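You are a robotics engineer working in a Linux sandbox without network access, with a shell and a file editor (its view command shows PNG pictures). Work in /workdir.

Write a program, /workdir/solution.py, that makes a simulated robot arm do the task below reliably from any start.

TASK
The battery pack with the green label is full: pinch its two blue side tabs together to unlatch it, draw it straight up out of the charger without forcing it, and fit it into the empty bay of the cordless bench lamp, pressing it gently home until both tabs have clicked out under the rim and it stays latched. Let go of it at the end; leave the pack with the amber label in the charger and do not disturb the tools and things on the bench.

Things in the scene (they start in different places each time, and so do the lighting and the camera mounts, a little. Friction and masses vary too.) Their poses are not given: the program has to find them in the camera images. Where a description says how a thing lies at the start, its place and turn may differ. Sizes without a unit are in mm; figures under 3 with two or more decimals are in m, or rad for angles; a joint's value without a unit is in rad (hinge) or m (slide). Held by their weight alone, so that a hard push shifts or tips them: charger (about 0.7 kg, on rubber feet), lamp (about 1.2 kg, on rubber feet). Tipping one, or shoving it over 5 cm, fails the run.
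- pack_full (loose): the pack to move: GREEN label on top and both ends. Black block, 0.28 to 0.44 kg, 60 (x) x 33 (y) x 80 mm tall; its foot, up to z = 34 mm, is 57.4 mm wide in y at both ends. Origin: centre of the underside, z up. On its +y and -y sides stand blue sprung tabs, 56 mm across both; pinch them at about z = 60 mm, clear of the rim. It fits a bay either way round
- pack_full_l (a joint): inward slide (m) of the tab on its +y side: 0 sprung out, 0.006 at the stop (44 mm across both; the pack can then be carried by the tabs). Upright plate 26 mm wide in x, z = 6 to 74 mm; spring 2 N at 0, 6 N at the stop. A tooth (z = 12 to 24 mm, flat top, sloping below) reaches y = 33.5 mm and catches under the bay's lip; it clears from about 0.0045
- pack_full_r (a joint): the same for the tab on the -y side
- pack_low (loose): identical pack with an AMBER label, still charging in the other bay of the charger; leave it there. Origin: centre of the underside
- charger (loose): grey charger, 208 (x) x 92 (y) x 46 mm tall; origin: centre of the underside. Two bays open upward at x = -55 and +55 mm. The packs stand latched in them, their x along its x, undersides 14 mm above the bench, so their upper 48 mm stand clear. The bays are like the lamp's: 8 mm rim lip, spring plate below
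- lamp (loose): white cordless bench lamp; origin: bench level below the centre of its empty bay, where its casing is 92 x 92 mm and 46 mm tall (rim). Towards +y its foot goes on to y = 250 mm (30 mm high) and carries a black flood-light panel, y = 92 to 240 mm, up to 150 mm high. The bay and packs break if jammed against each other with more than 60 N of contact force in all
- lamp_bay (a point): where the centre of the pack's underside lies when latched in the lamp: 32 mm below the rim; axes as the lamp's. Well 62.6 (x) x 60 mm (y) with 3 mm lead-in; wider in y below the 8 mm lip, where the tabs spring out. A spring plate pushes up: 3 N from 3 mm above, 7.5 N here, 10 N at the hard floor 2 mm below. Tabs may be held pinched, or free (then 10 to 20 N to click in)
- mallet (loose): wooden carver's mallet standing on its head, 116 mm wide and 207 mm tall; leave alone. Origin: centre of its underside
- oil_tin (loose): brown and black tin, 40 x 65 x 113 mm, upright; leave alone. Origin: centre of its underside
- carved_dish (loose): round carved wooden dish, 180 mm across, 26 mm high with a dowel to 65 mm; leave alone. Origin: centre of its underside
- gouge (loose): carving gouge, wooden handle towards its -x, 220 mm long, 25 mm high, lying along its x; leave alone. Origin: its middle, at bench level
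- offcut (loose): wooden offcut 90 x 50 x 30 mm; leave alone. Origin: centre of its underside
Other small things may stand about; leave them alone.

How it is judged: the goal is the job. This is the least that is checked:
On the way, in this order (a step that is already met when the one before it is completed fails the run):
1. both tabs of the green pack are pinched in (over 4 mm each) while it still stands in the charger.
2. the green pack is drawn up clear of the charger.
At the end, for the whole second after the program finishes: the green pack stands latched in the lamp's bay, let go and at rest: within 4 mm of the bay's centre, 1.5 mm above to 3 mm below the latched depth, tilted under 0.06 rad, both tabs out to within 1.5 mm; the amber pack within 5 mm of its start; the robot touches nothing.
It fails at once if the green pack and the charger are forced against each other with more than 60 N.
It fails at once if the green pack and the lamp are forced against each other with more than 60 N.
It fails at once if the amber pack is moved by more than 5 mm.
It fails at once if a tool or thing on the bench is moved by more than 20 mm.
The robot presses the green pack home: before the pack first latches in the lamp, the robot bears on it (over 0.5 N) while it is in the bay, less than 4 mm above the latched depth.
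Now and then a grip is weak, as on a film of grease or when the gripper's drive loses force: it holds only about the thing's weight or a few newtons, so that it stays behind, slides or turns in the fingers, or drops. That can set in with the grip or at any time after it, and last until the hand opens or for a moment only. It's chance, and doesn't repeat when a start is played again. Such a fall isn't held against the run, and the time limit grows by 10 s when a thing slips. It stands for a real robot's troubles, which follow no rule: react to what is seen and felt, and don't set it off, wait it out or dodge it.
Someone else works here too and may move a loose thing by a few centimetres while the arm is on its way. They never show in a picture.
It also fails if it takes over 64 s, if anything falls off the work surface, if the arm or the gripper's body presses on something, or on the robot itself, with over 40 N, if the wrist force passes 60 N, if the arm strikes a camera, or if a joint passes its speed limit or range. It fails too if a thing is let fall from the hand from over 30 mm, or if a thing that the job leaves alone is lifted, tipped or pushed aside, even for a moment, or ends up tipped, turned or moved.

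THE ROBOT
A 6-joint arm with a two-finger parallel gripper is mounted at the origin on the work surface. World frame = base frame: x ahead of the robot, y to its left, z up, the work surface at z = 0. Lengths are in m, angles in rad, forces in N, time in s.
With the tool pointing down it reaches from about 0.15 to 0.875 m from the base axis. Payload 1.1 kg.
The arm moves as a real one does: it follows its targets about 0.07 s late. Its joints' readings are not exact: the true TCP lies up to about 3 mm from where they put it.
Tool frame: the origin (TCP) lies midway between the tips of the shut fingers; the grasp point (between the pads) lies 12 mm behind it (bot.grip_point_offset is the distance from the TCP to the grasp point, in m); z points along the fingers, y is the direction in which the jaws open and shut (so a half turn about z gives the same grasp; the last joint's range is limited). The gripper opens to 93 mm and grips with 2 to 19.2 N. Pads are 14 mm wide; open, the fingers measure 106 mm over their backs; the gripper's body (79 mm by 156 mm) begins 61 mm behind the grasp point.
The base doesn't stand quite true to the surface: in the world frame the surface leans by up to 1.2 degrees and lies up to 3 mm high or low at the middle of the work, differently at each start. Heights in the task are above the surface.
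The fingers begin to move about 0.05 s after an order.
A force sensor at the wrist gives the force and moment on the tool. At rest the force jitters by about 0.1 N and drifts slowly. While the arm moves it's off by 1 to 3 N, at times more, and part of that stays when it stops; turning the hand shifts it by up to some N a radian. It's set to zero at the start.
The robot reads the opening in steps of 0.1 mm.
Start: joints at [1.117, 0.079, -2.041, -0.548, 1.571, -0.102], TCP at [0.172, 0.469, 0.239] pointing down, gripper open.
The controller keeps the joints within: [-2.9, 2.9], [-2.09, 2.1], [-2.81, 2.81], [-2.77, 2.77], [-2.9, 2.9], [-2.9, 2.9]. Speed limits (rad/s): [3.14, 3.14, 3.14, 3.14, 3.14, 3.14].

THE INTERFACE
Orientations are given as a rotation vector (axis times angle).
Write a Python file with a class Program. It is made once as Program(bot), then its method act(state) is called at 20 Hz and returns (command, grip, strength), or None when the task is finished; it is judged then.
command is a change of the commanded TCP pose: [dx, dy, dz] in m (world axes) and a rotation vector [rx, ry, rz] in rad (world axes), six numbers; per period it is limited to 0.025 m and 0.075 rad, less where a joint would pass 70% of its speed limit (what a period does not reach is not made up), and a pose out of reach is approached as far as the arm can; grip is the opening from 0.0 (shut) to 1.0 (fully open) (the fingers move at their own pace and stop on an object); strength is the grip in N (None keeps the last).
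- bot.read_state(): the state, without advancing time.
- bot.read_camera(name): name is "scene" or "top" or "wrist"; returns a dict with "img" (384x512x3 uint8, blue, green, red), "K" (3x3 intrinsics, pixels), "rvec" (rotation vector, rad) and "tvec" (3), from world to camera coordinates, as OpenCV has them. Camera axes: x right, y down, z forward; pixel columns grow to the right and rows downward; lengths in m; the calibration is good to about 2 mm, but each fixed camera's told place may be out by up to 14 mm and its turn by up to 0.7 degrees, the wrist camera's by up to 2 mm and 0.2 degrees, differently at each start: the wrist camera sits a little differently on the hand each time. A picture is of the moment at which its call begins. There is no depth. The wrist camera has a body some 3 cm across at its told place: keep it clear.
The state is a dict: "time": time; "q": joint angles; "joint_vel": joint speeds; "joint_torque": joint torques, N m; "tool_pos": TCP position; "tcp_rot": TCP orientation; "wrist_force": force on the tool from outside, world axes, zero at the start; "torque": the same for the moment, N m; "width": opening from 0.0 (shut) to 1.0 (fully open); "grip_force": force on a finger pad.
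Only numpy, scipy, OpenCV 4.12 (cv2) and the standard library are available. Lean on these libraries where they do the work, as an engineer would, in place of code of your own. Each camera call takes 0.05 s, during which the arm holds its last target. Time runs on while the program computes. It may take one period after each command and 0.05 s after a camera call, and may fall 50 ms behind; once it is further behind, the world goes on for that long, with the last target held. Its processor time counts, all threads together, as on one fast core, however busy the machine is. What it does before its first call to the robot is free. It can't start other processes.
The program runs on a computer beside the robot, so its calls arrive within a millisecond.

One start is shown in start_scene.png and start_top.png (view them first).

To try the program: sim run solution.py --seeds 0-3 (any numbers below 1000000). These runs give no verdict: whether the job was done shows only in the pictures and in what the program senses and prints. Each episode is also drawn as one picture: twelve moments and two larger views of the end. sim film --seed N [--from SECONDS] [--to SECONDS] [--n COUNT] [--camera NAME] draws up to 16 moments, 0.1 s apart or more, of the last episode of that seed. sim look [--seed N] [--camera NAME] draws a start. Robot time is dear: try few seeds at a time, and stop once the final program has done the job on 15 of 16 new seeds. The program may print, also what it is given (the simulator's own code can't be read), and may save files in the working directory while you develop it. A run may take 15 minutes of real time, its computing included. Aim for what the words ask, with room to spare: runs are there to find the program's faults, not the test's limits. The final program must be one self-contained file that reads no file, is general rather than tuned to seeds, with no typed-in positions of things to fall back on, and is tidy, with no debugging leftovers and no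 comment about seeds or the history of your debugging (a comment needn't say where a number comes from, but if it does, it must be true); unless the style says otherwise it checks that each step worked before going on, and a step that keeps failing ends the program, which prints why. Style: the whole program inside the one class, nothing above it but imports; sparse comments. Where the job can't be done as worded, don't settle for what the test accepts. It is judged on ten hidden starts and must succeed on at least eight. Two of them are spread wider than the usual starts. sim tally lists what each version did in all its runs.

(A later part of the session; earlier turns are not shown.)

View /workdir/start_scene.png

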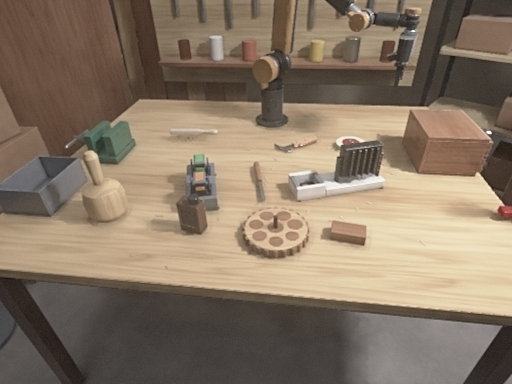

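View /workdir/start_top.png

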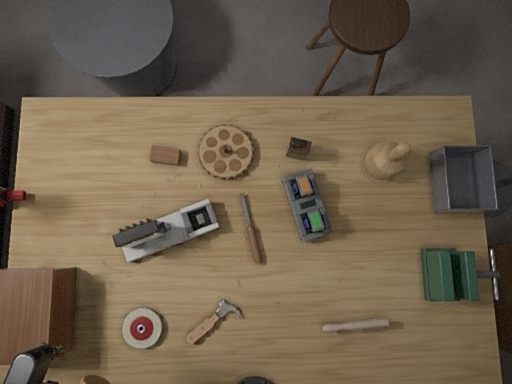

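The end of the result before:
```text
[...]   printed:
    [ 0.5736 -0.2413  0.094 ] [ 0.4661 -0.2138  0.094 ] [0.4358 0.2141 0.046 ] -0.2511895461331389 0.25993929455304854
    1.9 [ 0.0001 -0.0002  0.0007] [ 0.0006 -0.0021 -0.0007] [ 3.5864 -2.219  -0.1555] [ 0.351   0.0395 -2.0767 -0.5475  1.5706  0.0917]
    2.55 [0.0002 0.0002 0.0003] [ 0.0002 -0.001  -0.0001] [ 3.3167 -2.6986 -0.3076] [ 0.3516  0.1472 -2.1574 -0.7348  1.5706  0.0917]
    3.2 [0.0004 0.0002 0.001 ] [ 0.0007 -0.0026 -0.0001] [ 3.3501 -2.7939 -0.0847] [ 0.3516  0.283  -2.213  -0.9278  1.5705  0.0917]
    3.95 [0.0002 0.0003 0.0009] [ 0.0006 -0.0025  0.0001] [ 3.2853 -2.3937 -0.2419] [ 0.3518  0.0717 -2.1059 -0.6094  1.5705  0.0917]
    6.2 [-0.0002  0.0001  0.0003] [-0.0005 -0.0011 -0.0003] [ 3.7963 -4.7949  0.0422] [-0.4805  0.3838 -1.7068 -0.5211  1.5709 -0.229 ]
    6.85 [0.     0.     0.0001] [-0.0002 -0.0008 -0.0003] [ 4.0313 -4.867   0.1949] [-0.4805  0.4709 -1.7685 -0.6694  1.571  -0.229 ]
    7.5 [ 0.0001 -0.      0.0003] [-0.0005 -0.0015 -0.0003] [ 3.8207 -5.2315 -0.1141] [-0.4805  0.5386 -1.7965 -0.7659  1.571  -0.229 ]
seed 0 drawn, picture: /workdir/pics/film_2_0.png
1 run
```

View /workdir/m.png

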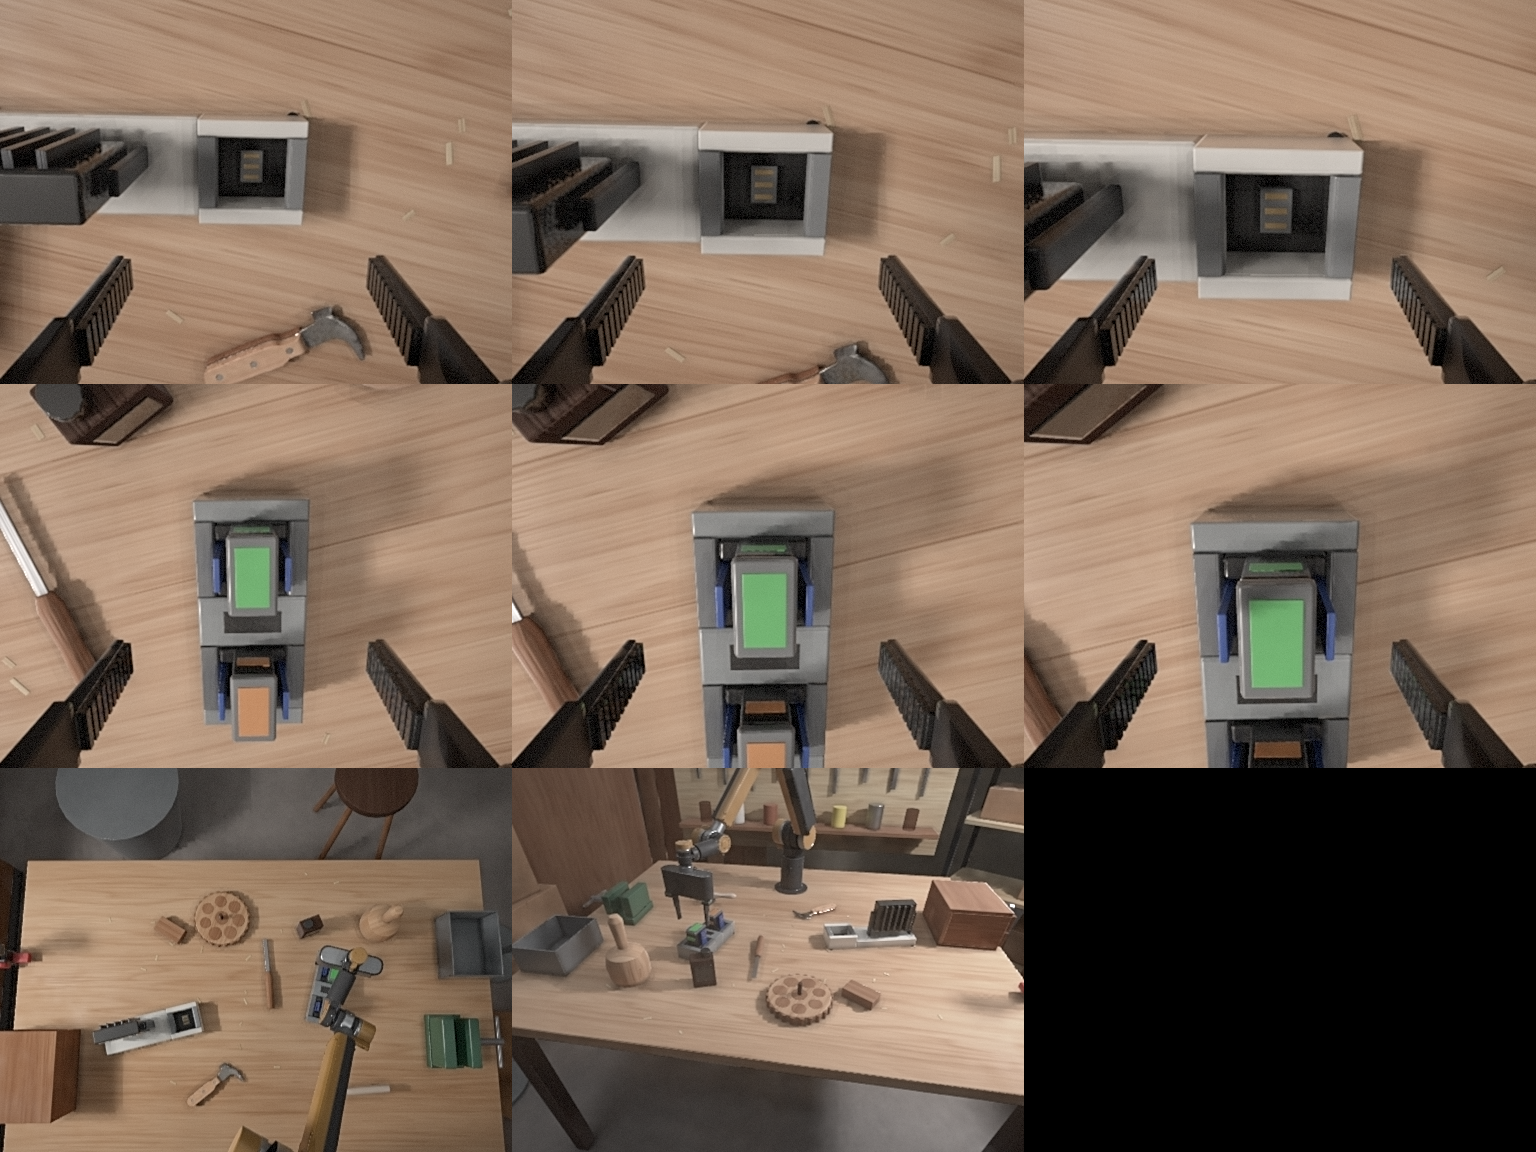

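```bash
cd /workdir; python3 -c "
import pickle,cv2,numpy as np
L=pickle.load(open('d/p0.pkl','rb'))
a=cv2.resize(L[4][1]['img'][100:320,140:360],None,fx=4,fy=4,interpolation=cv2.INTER_CUBIC)
b=cv2.resize(L[7][1]['img'][125:345,140:360],None,fx=4,fy=4,interpolation=cv2.INTER_CUBIC)
cv2.imwrite('m.png',np.hstack([a,b]))
"
```

View /workdir/m.png

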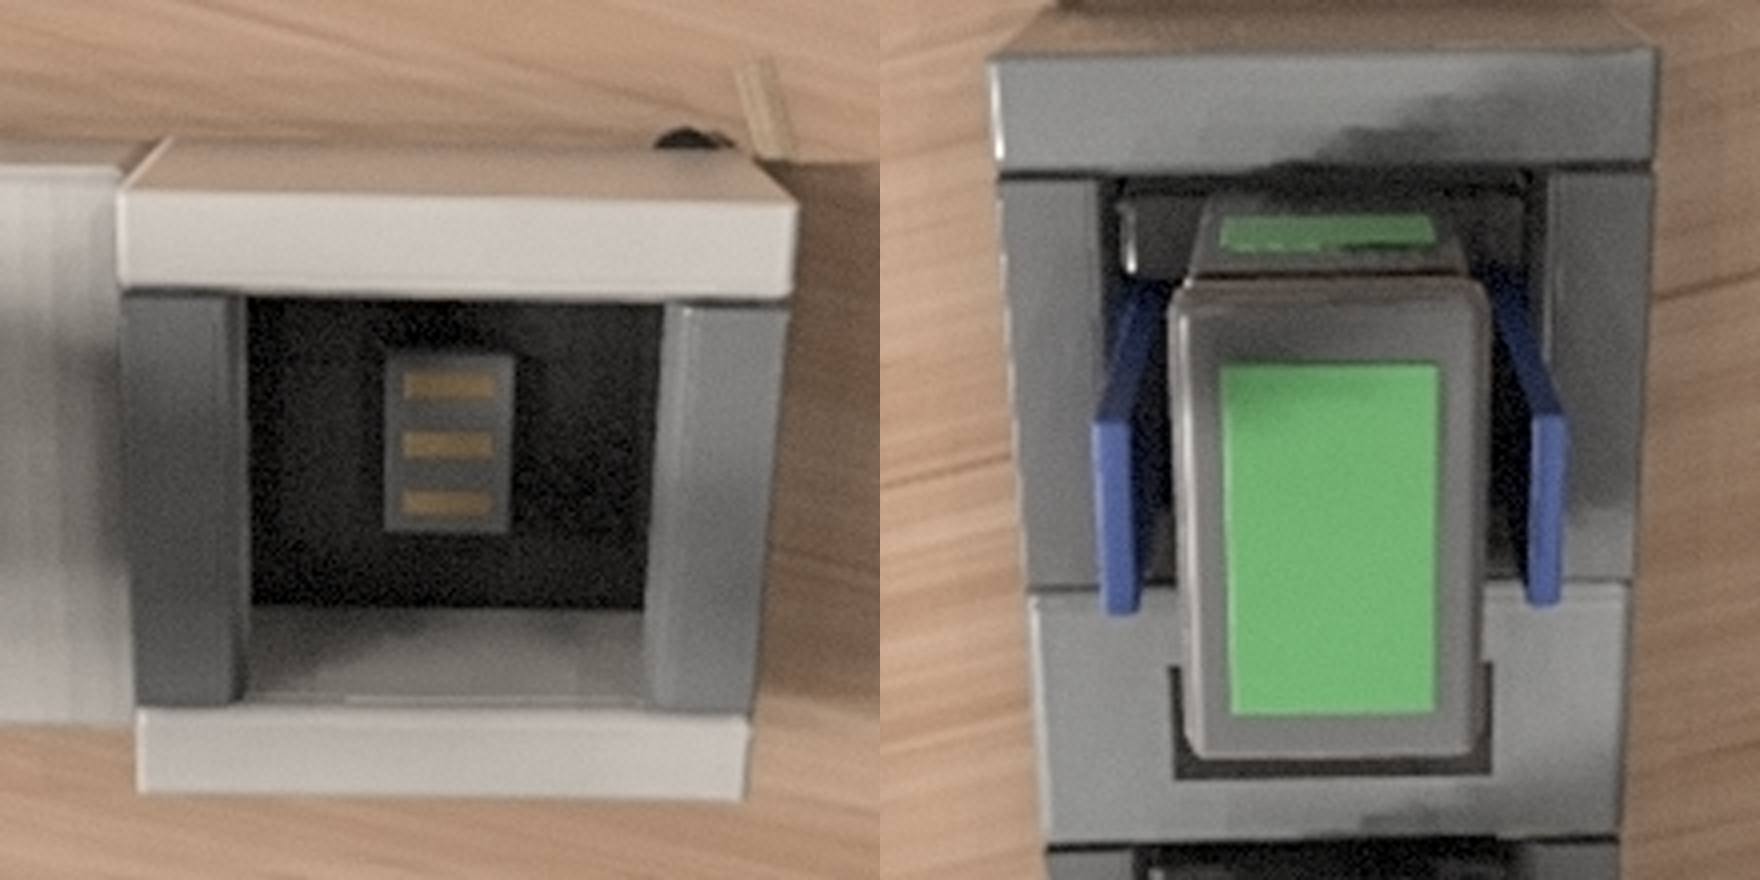

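```bash
cd /workdir; cat > u.py <<'E'
import pickle,cv2,numpy as np
from scipy.spatial.transform import Rotation as R
from scipy.optimize import least_squares
np.set_printoptions(precision=4,suppress=True,linewidth=160)
def P(c):
    return c['K']@np.c_[R.from_rotvec(np.ravel(c['rvec'])).as_matrix(),np.ravel(c['tvec'])]
def rect(c,x,y,z,yaw,half=.06,res=.0002):
    n=int(2*half/res); cs,sn=np.cos(yaw),np.sin(yaw)
    ex=np.array([cs,sn,0]); ey=np.array([-sn,cs,0]); o=np.array([x,y,z])+half*(ex+ey)
    H=P(c)@np.array([np.r_[-ey*res,0],np.r_[-ex*res,0],np.r_[o,1]]).T
    return cv2.warpPerspective(c['img'],H,(n,n),flags=cv2.INTER_CUBIC|cv2.WARP_INVERSE_MAP)
def tri(cs,us):
    A=[]
    for c,u in zip(cs,us):
        p=P(c); A+=[u[0]*p[2]-p[0],u[1]*p[2]-p[1]]
    A=np.array(A); return np.linalg.lstsq(A[:,:3],-A[:,3],rcond=None)[0]
E
python3 -c "
from u import *
L=pickle.load(open('d/p0.pkl','rb'))
ims=[rect(L[i][1],.4358,.2141,.046,.26) for i in (2,3,4)]
ims2=[rect(L[i][1],.5736,-.2413,.094,-.251) for i in (5,6,7)]
for im in ims+ims2:
  for k in range(0,600,50):
    cv2.line(im,(k,0),(k,12),(0,0,255)); cv2.line(im,(0,k),(12,k),(0,0,255))
cv2.imwrite('m.png',np.vstack([np.hstack(ims),np.hstack(ims2)]))
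"
```

View /workdir/m.png

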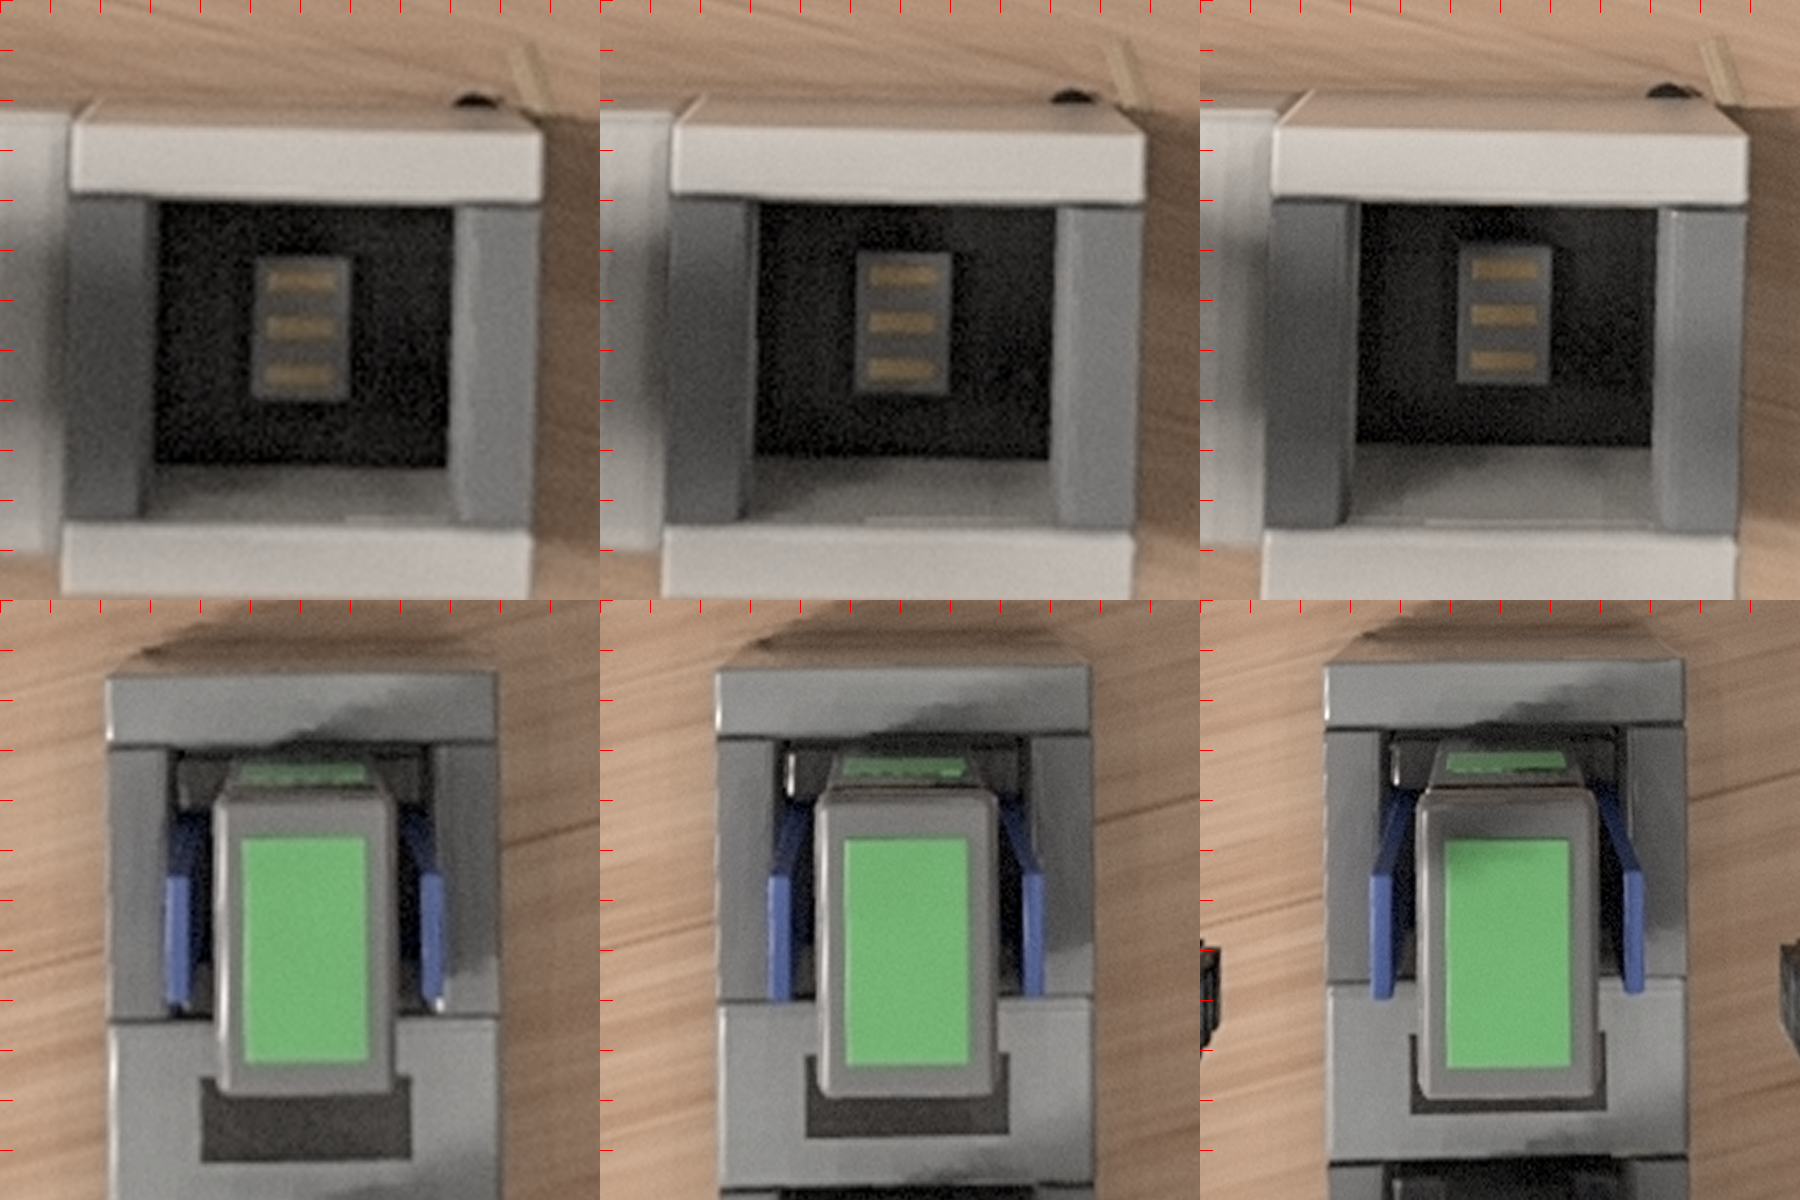

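```bash
cd /workdir; cat > t1.py <<'E'
from u import *
from scipy.ndimage import map_coordinates
L=pickle.load(open('d/p0.pkl','rb'))
def T(x,y,z,yaw):
    M=np.eye(4); M[:3,:3]=R.from_euler('z',yaw).as_matrix(); M[:3,3]=x,y,z; return M
def proj(c,M,p):
    h=(P(c)@M@np.c_[p,np.ones(len(p))].T).T; return h[:,:2]/h[:,2:]
def feats(c):
    b,g,r=cv2.split(c['img'].astype(np.float32))
    return dict(gray=(b+g+r)/3,green=g-(r+b)/2,cool=b-r)
def meas(c,M,a,b,out,ch,reach=.003):
    a,b,out=map(np.array,(a,b,out)); t=np.linspace(0,1,15)[:,None]; p=a+(b-a)*t
    s=np.linspace(-reach,reach,61)
    f=feats(c)[ch]; u=proj(c,M,(p[:,None]+s[None,:,None]*out).reshape(-1,3))
    v=map_coordinates(f,u[:,::-1].T,order=3).reshape(15,-1)
    g=-np.gradient(v,axis=1); from scipy.ndimage import gaussian_filter1d as gf; g=gf(g,3,axis=1)
    k=g.argmax(1); return proj(c,M,p+s[k][:,None]*out)
def line(u):
    l=cv2.fitLine(u.astype(np.float32),cv2.DIST_HUBER,0,.01,.01).ravel(); return np.cross([l[2],l[3],1],[l[2]+l[0],l[3]+l[1],1])
M=T(.5736-.0102,-.2413+.0015,.094,-.251)
cs=[L[i][1] for i in (5,6,7)]; Q=[]
for c in cs:
    ls=[line(meas(c,M,a,b,o,'green')) for a,b,o in [((.0225,-.009,0),(.0225,.009,0),(1,0,0)),((.018,.012,0),(-.018,.012,0),(0,1,0)),((-.0225,-.009,0),(-.0225,.009,0),(-1,0,0)),((.018,-.012,0),(-.018,-.012,0),(0,-1,0))]]
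    q=np.array([np.cross(ls[i],ls[(i+1)%4]) for i in range(4)]); Q.append(q[:,:2]/q[:,2:])
Q=np.array(Q); print(Q)
sg=np.array([[1,1,0],[-1,1,0],[-1,-1,0],[1,-1,0]])
f=lambda v:np.concatenate([(proj(c,T(*v[:4]),sg*[v[4],v[5],0])-q).ravel() for c,q in zip(cs,Q)])
r=least_squares(f,[.56,-.24,.094,-.25,.022,.012]); print(r.x*1000,r.fun)
for c,q in zip(cs,Q):
    r=least_squares(lambda v:(proj(c,T(*v),sg*[.022,.012,0])-q).ravel(),[.56,-.24,.094,-.25]); print(r.x*1000,r.fun)
E
python3 t1.py
```

```text
[[[233.8643 163.542 ]
  [235.7626 223.4946]
  [269.098  223.2911]
  [269.2788 162.861 ]]

 [[229.7033 189.1801]
  [231.5335 263.243 ]
  [273.8311 262.8919]
  [274.2007 189.0633]]

 [[224.8612 215.997 ]
  [227.7775 303.2216]
  [278.3287 302.6014]
  [279.4055 215.2729]]]
[ 565.0671 -240.5871   98.1907 -241.4608   22.1506   12.0596] [ 0.7466 -0.2349  0.3006  0.0243  0.5888 -0.0847  0.5454  0.1011 -0.0688  0.168   0.204   0.1187  0.0669  0.0973  0.1273 -0.1396 -0.3791 -0.0766 -0.4223
 -0.1633 -0.3183  0.0224 -0.5763  0.1409]
[ 565.5993 -240.3349   99.7147 -238.4557] [ 0.0818 -0.1001 -0.1505  0.0848  0.1635 -0.1186 -0.0943  0.1324]
[ 565.5309 -240.6601   99.224  -243.4323] [-0.0781  0.1251  0.0395 -0.0409 -0.088   0.0126  0.1239 -0.0983]
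[ 565.6222 -240.9335   99.4224 -241.2804] [-0.017  -0.0812 -0.0663 -0.1123  0.1651  0.0643 -0.0751  0.1258]
```

```bash
cd /workdir; cat >> u.py <<'E'
def T(x,y,z,yaw):
    M=np.eye(4); M[:3,:3]=R.from_euler('z',yaw).as_matrix(); M[:3,3]=x,y,z; return M
def proj(c,M,p):
    h=(P(c)@M@np.c_[p,np.ones(len(p))].T).T; return h[:,:2]/h[:,2:]
def rectp(c,M,o,eu,ev,n,m,res=.0002):
    H=P(c)@M@np.array([np.r_[np.array(eu)*res,0],np.r_[np.array(ev)*res,0],np.r_[o,1]]).T
    im=cv2.warpPerspective(c['img'],H,(n,m),flags=cv2.INTER_CUBIC|cv2.WARP_INVERSE_MAP)
    for k in range(0,1000,50):
        cv2.line(im,(k,0),(k,12),(0,0,255)); cv2.line(im,(0,k),(12,k),(0,0,255))
    return im
E
python3 -c "
from u import *
L=pickle.load(open('d/p0.pkl','rb'))
M=T(.5656,-.2409,.0994-.0803,-.2413)
a=[rectp(L[i][1],M,(.0303,.04,.09),(0,-1,0),(0,0,-1),400,500) for i in (5,6,7)]
b=[rectp(L[i][1],M,(.05,.04,.074),(0,-1,0),(-1,0,0),400,500) for i in (5,6,7)]
cv2.imwrite('m.png',np.vstack([np.hstack(a),np.hstack(b)]))
"
```

View /workdir/m.png

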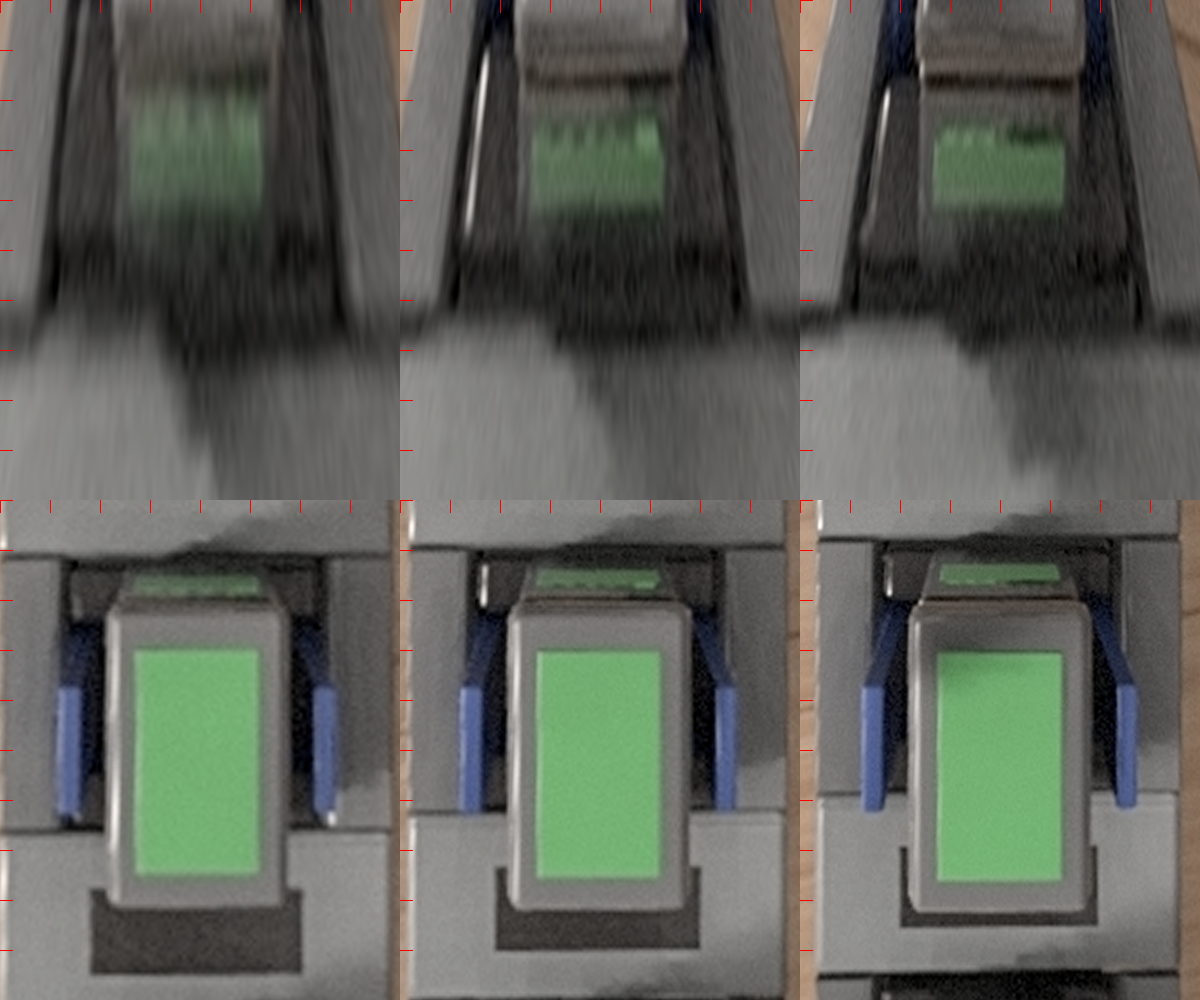

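```bash
cd /workdir; cat > solution.py <<'E'
import cv2
import numpy as np
from scipy.ndimage import gaussian_filter1d, map_coordinates
from scipy.optimize import least_squares
from scipy.spatial.transform import Rotation


class Program:
    """Moves the green battery pack from the charger to the lamp. Poses are 4x4 matrices."""

    DT = 0.05
    STROKE = 0.093
    RIM_Z, SEAT_Z, LABEL_Z, PINCH_Z = 0.046, 0.014, 0.0803, 0.059
    PINCHED, CLEAR_OF_TABS = 0.046, 0.076
    CARRY_Z, TRAVEL_Z = 0.12, 0.24

    # Edges in mm: two ends, the direction in which the picture's channel falls, and the channel.
    LABEL_EDGES = [
        ((22, -10, 80.3), (22, 10, 80.3), (1, 0, 0), "green"),
        ((-22, -10, 80.3), (-22, 10, 80.3), (-1, 0, 0), "green"),
        ((-20, 12, 80.3), (20, 12, 80.3), (0, 1, 0), "green"),
        ((-20, -12, 80.3), (20, -12, 80.3), (0, -1, 0), "green"),
    ]
    LAMP_EDGES = [
        ((32, -43, 46), (32, 43, 46), (-1, 0, 0), "grey"),
        ((-32, -43, 46), (-32, 43, 46), (1, 0, 0), "grey"),
        ((-26, 30, 40), (26, 30, 40), (0, -1, 0), "grey"),
        ((-26, -30, 40), (26, -30, 40), (0, 1, 0), "grey"),
        ((46, -43, 46), (46, 43, 46), (1, 0, 0), "cool"),
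        ((-46, -43, 46), (-46, 43, 46), (-1, 0, 0), "cool"),
        ((-44, -46, 46), (44, -46, 46), (0, -1, 0), "cool"),
        ((-28, 46, 46), (28, 46, 46), (0, -1, 0), "grey"),
    ]

    class Failed(Exception):
        pass

    def __init__(self, bot):
        self.bot = bot
        self.state = bot.read_state()
        self.target = self.tool()
        self.opening, self.strength = self.STROKE, 19.2
        self.steps = self.job()

    def act(self, state):
        self.state = state
        try:
            return next(self.steps, None)
        except self.Failed as why:
            print("Stopped:", why)
            return None

    # ---- geometry ----

    @staticmethod
    def pose(position=(0, 0, 0), rotvec=(0, 0, 0)):
        matrix = np.eye(4)
        matrix[:3, :3] = Rotation.from_rotvec(np.ravel(rotvec).astype(float)).as_matrix()
        matrix[:3, 3] = np.ravel(position)
        return matrix

    @staticmethod
    def heading(pose):
        return np.arctan2(pose[1, 0], pose[0, 0])

    @staticmethod
    def turn(start, end):
        return Rotation.from_matrix(end[:3, :3] @ start[:3, :3].T).as_rotvec()

    def tool(self):
        return self.pose(self.state["tool_pos"], self.state["tcp_rot"])

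    def width(self):
        return self.state["width"] * self.STROKE

    def outward(self, pose):
        """The pose, or its half turn, whose x points away from the robot."""
        return pose if pose[:2, 0] @ pose[:2, 3] >= 0 else pose @ self.pose(rotvec=(0, 0, np.pi))

    def above(self, pose, height, back=0.0):
        """Tool pose pointing down at a thing, with the jaws along its y."""
        return self.outward(pose) @ self.pose((-back, 0, height), (np.pi, 0, 0))

    # ---- vision ----

    def picture(self, name):
        self.state = self.bot.read_state()
        camera = self.bot.read_camera(name)
        blue, green, red = cv2.split(camera["img"].astype(np.float32))
        view = self.pose(camera["tvec"], camera["rvec"])
        return {"K": camera["K"], "view": view, "P": camera["K"] @ view[:3], "tool": self.tool(),
                "grey": (blue + green + red) / 3, "cool": blue - red,
                "green": green - np.maximum(red, blue), "blue": blue - np.maximum(red, green)}

    @staticmethod
    def project(shot, pose, points):
        matrix = shot["P"] @ pose
        image = points @ matrix[:, :3].T + matrix[:, 3]
        return image[..., :2] / image[..., 2:]

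    @staticmethod
    def on_plane(shot, pixels, height):
        homography = shot["P"] @ np.array([[1, 0, 0], [0, 1, 0], [0, 0, height], [0, 0, 1]])
        pixels = np.asarray(pixels, float).reshape(-1, 1, 2)
        return cv2.perspectiveTransform(pixels, np.linalg.inv(homography))[:, 0]

    @staticmethod
    def plan_view(shot, channel, pose, half, step):
        """A channel resampled on the xy plane of a pose; columns run along x, rows along y."""
        grid = np.array([[step, 0, -half], [0, step, -half], [0, 0, 0], [0, 0, 1]])
        size = round(2 * half / step) + 1
        return cv2.warpPerspective(shot[channel], shot["P"] @ pose @ grid, (size, size),
                                   flags=cv2.INTER_LINEAR | cv2.WARP_INVERSE_MAP,
                                   borderValue=float(shot[channel].mean()))

    def fit_edges(self, shot, pose, edges, free, reaches, hidden=None):
        """Refines the free ones of (x, y, z, rx, ry, rz); also gives the share of edges that match."""
        pieces, samples = 8, 41
        ends = np.array([edge[:2] for edge in edges], float) / 1000
        along = np.linspace(0, 1, pieces * 4)[None, :, None]
        points = (ends[:, :1] + along * (ends[:, 1:] - ends[:, :1])).reshape(-1, 4, 3)
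        normals = np.repeat([edge[2] for edge in edges], pieces, 0)
        channels = np.repeat([edge[3] for edge in edges], pieces)
        rows, columns = shot["grey"].shape
        pivot = points.mean((0, 1))

        def shifted(values):
            change = np.zeros(6)
            change[free] = values
            moved = self.pose(pose[:3, 3], change[3:]) @ self.pose(-pose[:3, 3]) @ pose
            moved[:3, 3] += change[:3] + (pose - moved)[:3, :3] @ pivot
            return moved

        for reach in reaches:
            offsets = np.linspace(-reach, reach, samples)
            pixels = self.project(shot, pose, points[:, :, None] + offsets[:, None] * normals[:, None, None])
            visible = ((pixels > 0) & (pixels < (columns - 1, rows - 1))).all((1, 2, 3))
            if hidden is not None:
                visible &= ~map_coordinates(hidden, pixels.T[::-1], order=0).T.any((1, 2))
            profiles = np.zeros((len(points), samples))
            for channel in set(channels):
                chosen = channels == channel
                profiles[chosen] = map_coordinates(shot[channel], pixels[chosen].T[::-1], order=1).T.mean(1)
            span = np.median(np.linalg.norm(pixels[:, 0, 0] - pixels[:, 0, -1], axis=1))
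            fall = -gaussian_filter1d(profiles, 0.8 * samples / span, order=1, mode="nearest") * samples / span
            peak = fall[:, 1:-1].argmax(1) + 1
            before, top, after = (fall[np.arange(len(fall)), peak + k] for k in (-1, 0, 1))
            shift = offsets[peak] + (offsets[1] - offsets[0]) * np.clip(
                0.5 * (after - before) / np.maximum(2 * top - before - after, 1e-6), -1, 1)
            good = visible & (top > 2.0)
            if good.sum() < 12:
                return pose, 0.0
            found = self.project(shot, pose, points.mean(1) + shift[:, None] * normals)[good]

            def misfit(values):
                first, last = np.moveaxis(self.project(shot, shifted(values), points[good][:, [0, -1]]), 1, 0)
                line, off = last - first, found - first
                return (line[:, 0] * off[:, 1] - line[:, 1] * off[:, 0]) / np.linalg.norm(line, axis=1)

            result = least_squares(misfit, np.zeros(len(free)), loss="cauchy", f_scale=span / 16,
                                   x_scale="jac", max_nfev=12)
            pose = shifted(result.x)
        return pose, (np.abs(result.fun) < 1.2).sum() / visible.sum()

    def green_patches(self, shot):
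        mask = (shot["green"] > 0.2 * shot["grey"] + 6).astype(np.uint8)
        outlines, _ = cv2.findContours(mask, cv2.RETR_EXTERNAL, cv2.CHAIN_APPROX_NONE)
        return sorted((o for o in outlines if cv2.contourArea(o) > 15), key=cv2.contourArea, reverse=True)

    def spot_pack(self, shot, base):
        """Rough pose of an upright pack at a known height, from a green patch of its label's size."""
        best, best_error = None, 0.8
        for outline in self.green_patches(shot):
            flat = self.on_plane(shot, outline, base + self.LABEL_Z) * 1000
            centre, size, angle = cv2.minAreaRect(flat.astype(np.float32))
            error = np.abs(np.log((np.sort(size) + 1) / (24, 44))).sum()
            if error < best_error:
                yaw = np.radians(angle + 90 * (size[1] > size[0]))
                best, best_error = self.pose((*np.divide(centre, 1000), base), (0, 0, yaw)), error
        return best

    def spot_lamp(self, shot, centre, half, step, yaws):
        """Rough pose of the lamp, by matching a drawing of its bay to the plan view."""
        plane = self.pose(centre) @ self.pose((0, 0, self.RIM_Z))
        view = cv2.merge([self.plan_view(shot, "grey", plane, half, step),
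                          2 * self.plan_view(shot, "cool", plane, half, step)])
        wood = np.median(view.reshape(-1, 2), axis=0)
        radius = round(0.072 / step)
        v, u = np.mgrid[-radius:radius + 1, -radius:radius + 1] * step * 1000
        best = (0.45, None)
        for yaw in yaws:
            x, y = np.abs(u * np.cos(yaw) + v * np.sin(yaw)), v * np.cos(yaw) - u * np.sin(yaw)
            body = (x < 46) & (y > -46)
            shade = np.select([~body, y > 46, x > 32, np.abs(y) > 30], [1.0, 1.1, 1.3, 0.75], 0.25)
            drawing = np.dstack([shade * wood[0], np.where(body, 0, wood[1])]).astype(np.float32)
            _, score, _, corner = cv2.minMaxLoc(cv2.matchTemplate(view, drawing, cv2.TM_CCOEFF_NORMED))
            if score > best[0]:
                offset = (np.array(corner) + radius) * step - half
                best = (score, self.pose(centre + np.r_[offset, 0], (0, 0, yaw)))
        return best[1]

    def behind_hand(self, shot):
        """Mask of what the fingers and a held pack hide from the wrist camera."""
        corners = np.array([(0.033, side * y, z) for side in (-1, 1) for y, z in ((0.031, 0.052), (0.031, 0.01))]
                           + [(x, side * y, z) for side in (-1, 1)
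                              for x, y, z in ((0.012, 0.036, 0.0), (0.012, 0.06, -0.07), (-0.1, 0.06, 0.0))])
        hull = cv2.convexHull(self.project(shot, shot["tool"], corners).astype(np.int32))
        return cv2.fillConvexPoly(np.zeros(shot["grey"].shape, np.uint8), hull, 1)

    # ---- motion ----

    def step(self, shift=(0, 0, 0), turn=(0, 0, 0)):
        self.target[:3, :3] = Rotation.from_rotvec(turn).as_matrix() @ self.target[:3, :3]
        self.target[:3, 3] += shift
        return np.r_[shift, turn], min(self.opening / self.STROKE, 1.0), self.strength

    def wait(self, seconds):
        for _ in range(round(seconds / self.DT)):
            yield self.step()

    def move(self, goal, speed=0.3, settle=0.25):
        shift, turn = goal[:3, 3] - self.target[:3, 3], self.turn(self.target, goal)
        distance = np.linalg.norm(shift)
        seconds = max(1.57 * distance / speed, 1.57 * np.linalg.norm(turn), 2 * np.sqrt(distance), 0.1)
        for share in -np.diff(np.cos(np.linspace(0, np.pi, int(seconds / self.DT) + 2))) / 2:
            yield self.step(share * shift, share * turn)
        yield from self.wait(settle)

    def rise(self, height, settle=0.0):
        lift = max(height - self.target[2, 3], 0)
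        yield from self.move(self.pose((0, 0, lift)) @ self.target, settle=settle)

    def tare(self):
        forces = []
        for _ in range(3):
            yield self.step()
            forces.append(self.state["wrist_force"])
        self.zero = np.mean(forces, axis=0)

    def force(self):
        return self.state["wrist_force"] - self.zero

    def give_way(self):
        """Sideways step that relieves a sideways force."""
        side = self.force()[:2]
        return np.clip(4e-5 * (side - np.clip(side, -1.5, 1.5)), -3e-4, 3e-4)

    # ---- the job ----

    def job(self):
        shot = self.picture("top")
        pack = self.spot_pack(shot, self.SEAT_Z)
        lamp = self.spot_lamp(shot, np.array([0.5, 0.0, 0.0]), 0.65, 0.004, np.radians(np.arange(0, 360, 6)))
        if pack is None or lamp is None:
            raise self.Failed("the top camera does not show both the green pack and the lamp")
        lamp = yield from self.survey_lamp(lamp, 0.22, 0.0)
        yield from self.rise(self.TRAVEL_Z)
        pack = yield from self.survey_pack(pack)
        held = yield from self.take(pack)
        lamp, held = yield from self.carry(lamp, held)
        yield from self.insert(lamp, held)
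        yield from self.let_go(lamp)

    def survey_lamp(self, lamp, height, back):
        yield from self.move(self.above(lamp, height, back))
        shot = self.picture("wrist")
        lamp = self.spot_lamp(shot, lamp[:3, 3], 0.16, 0.002, self.heading(lamp) + np.radians(np.arange(-30, 31, 3)))
        lamp, match = self.fit_edges(shot, lamp, self.LAMP_EDGES, [0, 1, 2, 5], (0.006, 0.003, 0.002))
        yield from self.move(self.above(lamp, 0.165, 0.03))
        shot = self.picture("wrist")
        lamp, match = self.fit_edges(shot, lamp, self.LAMP_EDGES, [0, 1, 2, 5], (0.004, 0.002))
        return lamp

    def survey_pack(self, pack):
        yield from self.move(self.above(pack, 0.21))
        for height in (0.10, None):
            shot = self.picture("wrist")
            pack = self.spot_pack(shot, pack[2, 3])
            pack, match = self.fit_edges(shot, pack, self.LABEL_EDGES, [0, 1, 2, 5], (0.005, 0.002))
            if height:
                self.opening = self.CLEAR_OF_TABS
                yield from self.move(self.above(pack, height))
        return self.outward(pack)

    def take(self, pack):
        yield from self.move(self.above(pack, self.PINCH_Z - self.bot.grip_point_offset), speed=0.12)
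        yield from self.tare()
        self.picture("wrist")
        self.opening = 0.036
        for _ in range(20):
            yield self.step((*self.give_way(), 0))
        shot = self.picture("wrist")
        pack, match = self.fit_edges(shot, pack, self.LABEL_EDGES, [0, 1, 2, 5], (0.004, 0.002))
        held = np.linalg.inv(shot["tool"]) @ pack
        start = self.target[2, 3]
        while self.target[2, 3] < start + 0.04:
            yield self.step((*self.give_way(), 0.001 if self.target[2, 3] < start + 0.006 else 0.003))
            if self.force()[2] < -9:
                raise self.Failed("stuck")
        return held

    def carry(self, lamp, held):
        yield from self.rise(self.CARRY_Z + 0.048)
        self.picture("wrist")
        yield from self.move(self.above(lamp, self.CARRY_Z + 0.048))
        for height in (self.RIM_Z + 0.012, None):
            shot = self.picture("wrist")
            pack, match = self.fit_edges(shot, shot["tool"] @ held, self.LABEL_EDGES, [0, 1, 2, 3, 4, 5], (0.004, 0.002))
            lamp, match = self.fit_edges(shot, lamp, self.LAMP_EDGES, [0, 1, 5], (0.004, 0.002), self.behind_hand(shot))
            if height:
                yield from self.move(self.outward(lamp) @ self.pose((0, 0, height)) @ np.linalg.inv(held))
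        return lamp, held

    def insert(self, lamp, held):
        yield from self.move(self.outward(lamp) @ self.pose((0, 0, self.RIM_Z + 0.005)) @ np.linalg.inv(held))
        yield from self.tare()
        while True:
            left = (self.tool() @ held)[2, 3] - lamp[2, 3] - self.SEAT_Z
            if self.force()[2] > 13 or left < -0.005:
                break
            yield self.step((*self.give_way(), -0.001 if left > 0.004 else -0.0004))
        yield from self.wait(0.2)
        self.picture("wrist")

    def let_go(self, lamp):
        for self.opening in np.arange(0.044, 0.06, 0.001):
            yield self.step()
        self.opening = self.CLEAR_OF_TABS
        yield from self.wait(0.4)
        self.picture("wrist")
        yield from self.move(self.above(lamp, 0.115))
        shot = self.picture("wrist")
        pack = self.spot_pack(shot, lamp[2, 3] + self.SEAT_Z)
        pack, match = self.fit_edges(shot, pack, self.LABEL_EDGES, [0, 1, 2, 5], (0.005, 0.002))
E
cat > off.py <<'E'
from u import *
import time,importlib,solution
class Bot:
    grip_point_offset=.0115
    def read_state(s): return s.st
    def read_camera(s,n): return s.c
def mk(st):
    b=Bot(); b.st=st; p=solution.Program(b); return p
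def shot(p,c,st):
    p.bot.st=st; p.bot.c=c; return p.picture('x')
def fm(M):
    if M is None: return None
    e=R.from_matrix(M[:3,:3]).as_euler('xyz',degrees=True); return np.round(np.r_[M[:3,3]*1000,e],2)
E
cat > t2.py <<'E'
from off import *
L=pickle.load(open('d/p0.pkl','rb')); p=mk(L[0][2])
for i in range(5,14):
    c=dict(L[0][1]); c['img']=cv2.imread(f'pics/look_{i}.png'); s=shot(p,c,L[0][2]); t=time.process_time()
    l=p.spot_lamp(s, np.array([0.5, 0.0, 0.0]), 0.65, 0.004, np.radians(np.arange(0, 360, 6)))
    print(fm(p.spot_pack(s,.014)),fm(l),time.process_time()-t)
    if i==5: lamp=l
for i in (2,3,4):
    s=shot(p,*L[i][1:]); t=time.process_time()
    l=p.spot_lamp(s, lamp[:3, 3], 0.16, 0.002, p.heading(lamp) + np.radians(np.arange(-30, 31, 3))); t1=time.process_time()
    l2,m=p.fit_edges(s,l,p.LAMP_EDGES,[0,1,2,5],(.006,.003,.002)); print(fm(l),fm(l2),m,t1-t,time.process_time()-t1)
for i in (5,6,7):
    s=shot(p,*L[i][1:]); l=p.spot_pack(s,.014)
    l2,m=p.fit_edges(s,l,p.LABEL_EDGES,[0,1,2,5],(.005,.002)); print(fm(l),fm(l2),m)
    l2,m=p.fit_edges(s,l,p.LABEL_EDGES,[0,1,2,3,4,5],(.005,.002)); print('   ',fm(l2),m)
E
python3 t2.py
```

```text
[ 573.09 -238.94   14.      0.      0.    163.91] [438. 214.   0.   0.   0.  12.] 0.54992778
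[ 579.02 -171.01   14.      0.      0.     13.97] [610. 150.   0.   0.   0.   0.] 0.54674212
[ 326.53 -566.     14.      0.      0.    175.18] [586. 174.   0.   0.   0.   6.] 0.5583054399999998
[ 560.39 -237.66   14.      0.      0.    179.19] [626. 154.   0.   0.   0.  12.] 0.5537060600000001
[ 545.17 -197.52   14.      0.      0.    166.81] [454. 174.   0.   0.   0.  24.] 0.5541221700000003
[ 503.59 -116.2    14.      0.      0.    178.59] [490. 214.   0.   0.   0.  18.] 0.5569403089999998
[ 439.91 -137.65   14.      0.      0.    178.43] [514. 190.   0.   0.   0.  12.] 0.5555582000000001
[ 550.28 -118.85   14.      0.      0.    178.41] [454. 198.   0.   0.   0.   6.] 0.5594174299999999
[643.84 -43.66  14.     0.     0.     8.29] [558. 242.   0.   0.   0.  12.] 0.5461198400000002
[424. 210.   0.   0.   0.  12.] [425.56 211.12   8.08   0.     0.    13.69] 0.921875 0.04012273000000022 0.017789429999999662
[424. 210.   0.   0.   0.  12.] [425.59 210.68   7.64   0.     0.    13.64] 0.875 0.03950701000000034 0.014658599999999744
[424. 210.   0.   0.   0.  12.] [425.67 210.51   7.5    0.     0.    13.67] 0.765625 0.03902484999999967 0.015319970000000183
[ 564.06 -240.03   14.      0.      0.    166.26] [ 565.71 -240.39   19.68    0.      0.    166.09] 1.0
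    [ 566.18 -238.94   19.76   -1.1     0.06  166.02] 1.0
[ 563.6  -240.29   14.      0.      0.    166.33] [ 565.54 -240.67   19.04    0.      0.    166.19] 1.0
    [ 565.11 -239.86   18.68   -0.49   -0.34  166.15] 1.0
[ 563.18 -240.43   14.      0.      0.    165.79] [ 565.58 -240.88   18.95    0.      0.    166.14] 1.0
    [ 565.23 -239.49   18.59   -0.91   -0.36  166.05] 1.0
```

```bash
cd /workdir; cat > t3.py <<'E'
from off import *
L=pickle.load(open('d/p0.pkl','rb')); p=mk(L[0][2])
for i in range(5,14):
    c=dict(L[0][1]); c['img']=cv2.imread(f'pics/look_{i}.png'); s=shot(p,c,L[0][2])
    for o in p.green_patches(s):
        m=cv2.drawContours(np.zeros((384,512),np.uint8),[o],0,1,-1)
        ring=cv2.dilate(m,np.ones((17,17)))
        flat=p.on_plane(s,o,.094)*1000; _,sz,_=cv2.minAreaRect(flat.astype(np.float32))
        print(i,m.sum(),np.round(sz),np.median(s['green'][m>0]),np.median(s['grey'][m>0]).round(),(s['blue'][ring>0]>12).sum(),s['blue'][ring>0].max())
for i in (5,6,7):
    s=shot(p,*L[i][1:])
    for o in p.green_patches(s):
        m=cv2.drawContours(np.zeros((384,512),np.uint8),[o],0,1,-1)
        print(i,m.sum(),np.median(s['green'][m>0]),np.median(s['grey'][m>0]).round(),s['blue'].max())
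E
python3 t3.py
```

```text
5 139 [27. 48.] 50.0 105.0 82 33.0
5 112 [63. 29.] 10.0 15.0 0 0.0
5 49 [15. 48.] 10.0 17.0 0 0.0
6 131 [47. 26.] 48.0 103.0 61 27.0
7 133 [26. 48.] 45.0 93.0 60 29.0
7 66 [23. 51.] 9.0 10.0 0 0.0
8 120 [23. 44.] 46.0 94.0 43 24.0
9 130 [25. 47.] 48.0 101.0 47 26.0
9 71 [28. 29.] 10.0 19.0 0 -8.0
9 85 [15. 92.] 11.0 20.0 0 0.0
10 135 [23. 44.] 48.0 100.0 64 27.0
11 122 [23. 43.] 40.0 95.0 17 17.0
12 132 [26. 44.] 48.5 101.0 78 31.0
13 126 [46. 26.] 47.0 96.0 33 20.0
13 77 [44. 28.] 9.0 11.0 0 0.0
5 2037 61.0 136.0 48.0
6 3162 62.0 136.0 51.0
7 4560 62.0 135.0 51.0
7 148 26.0 89.0 51.0
```

```bash
cd /workdir; python3 - <<'E'
s=open('solution.py').read()
s=s.replace('''shot["green"] > 0.2 * shot["grey"] + 6''','''shot["green"] > np.maximum(0.2 * shot["grey"], 18)''')
open('solution.py','w').write(s)
E
cat > devtail.py <<'E'


import pickle, time as _t, zlib, traceback, inspect
_Base = Program
def _fm(M):
    if M is None: return None
    return np.round(np.r_[M[:3,3]*1000,Rotation.from_matrix(M[:3,:3]).as_euler('xyz',degrees=True)],1).tolist()
class _Bot:
    def __init__(s,b,log): s.b=b; s.log=log; s.grip_point_offset=b.grip_point_offset
    def read_state(s): return s.b.read_state()
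    def read_camera(s,n):
        st=s.b.read_state(); c=s.b.read_camera(n); s.log.append((n,c,st)); return c
class Program(_Base):
    def __init__(s,bot):
        s._pics=[]; s._tr=[]
        super().__init__(_Bot(bot,s._pics))
    def fit_edges(s,shot,pose,edges,free,*a,**k):
        r=super().fit_edges(shot,pose,edges,free,*a,**k)
        who=inspect.stack(0)[1].function if False else ''
        print('%.2f'%s.state['time'],'#%d'%(len(s._pics)-1),'lamp' if edges is s.LAMP_EDGES else 'pack',len(free),_fm(r[0]),'%.2f'%r[1],'' if edges is s.LAMP_EDGES else _fm(np.linalg.inv(shot['tool']@s.pose(rotvec=(np.pi,0,0)))@r[0]))
        return r
    def act(s,st):
        try: r=super().act(st)
        except Exception: traceback.print_exc(); print(traceback.format_exc()); r=None
        g=s.steps; names=[]
        while g is not None and getattr(g,'gi_frame',None) is not None: names.append(g.gi_code.co_name); g=g.gi_yieldfrom
        s._tr.append((st,s.target.copy(),s.opening,'/'.join(names[1:])))
        if r is None:
            name='d/r%d.pkl'%(_t.time()*1000%1e8)
            pickle.dump((s._pics,s._tr),open(name,'wb')); print(name)
        return r
E
cat > go.sh <<'E'
cd /workdir; cat solution.py devtail.py $2 > dev.py; sim run dev.py --seeds $1
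E
bash go.sh 0
```

```text
seed 0: ran (21.96 s, 0.56 s of it while the program computed)
  peaks (forces smoothed over 0.04 s; joint_speed as a share of its limit): {'wrist_N': 11.81, 'joint_speed': 0.21}
  printed:
    2.81 #1 lamp 4 [425.6, 211.0, 8.0, 0.0, 0.0, 13.7] 0.89 
    3.66 #2 lamp 4 [425.9, 211.0, 8.9, 0.0, 0.0, 13.8] 0.80 
    7.01 #3 pack 4 [565.7, -240.4, 19.8, 0.0, 0.0, 166.2] 1.00 [-6.6, -3.5, -204.6, -0.0, -0.1, -177.6]
    7.96 #4 pack 4 [565.5, -240.9, 18.8, 0.0, 0.0, 166.1] 1.00 [-0.2, -0.9, -100.6, 0.0, -0.0, 179.9]
    10.16 #6 pack 4 [565.8, -241.4, 19.2, 0.0, 0.0, -13.8] 1.00 [0.2, -0.7, -48.0, -0.0, 0.1, 0.1]
    14.41 #8 pack 6 [425.7, 211.8, 129.1, 1.0, 0.1, 13.7] 1.00 [-0.1, 0.7, -48.2, 1.0, 0.2, -0.0]
    14.41 #8 lamp 3 [425.6, 210.9, 8.9, 0.0, 0.0, 13.5] 0.86 
    15.21 #9 pack 6 [425.6, 212.3, 66.8, 1.0, 0.0, 13.3] 1.00 [-0.1, 0.7, -48.3, 1.0, 0.2, -0.0]
    15.21 #9 lamp 3 [425.6, 210.9, 8.9, 0.0, 0.0, 13.5] 0.00 
    20.61 #12 pack 4 [426.2, 210.9, 23.3, 0.0, 0.0, 13.5] 1.00 [1.1, 0.1, -100.5, 0.0, -0.0, -0.0]
    d/r17807189.pkl
seed 0 drawn, picture: /workdir/pics/film_3_0.png
1 run
```

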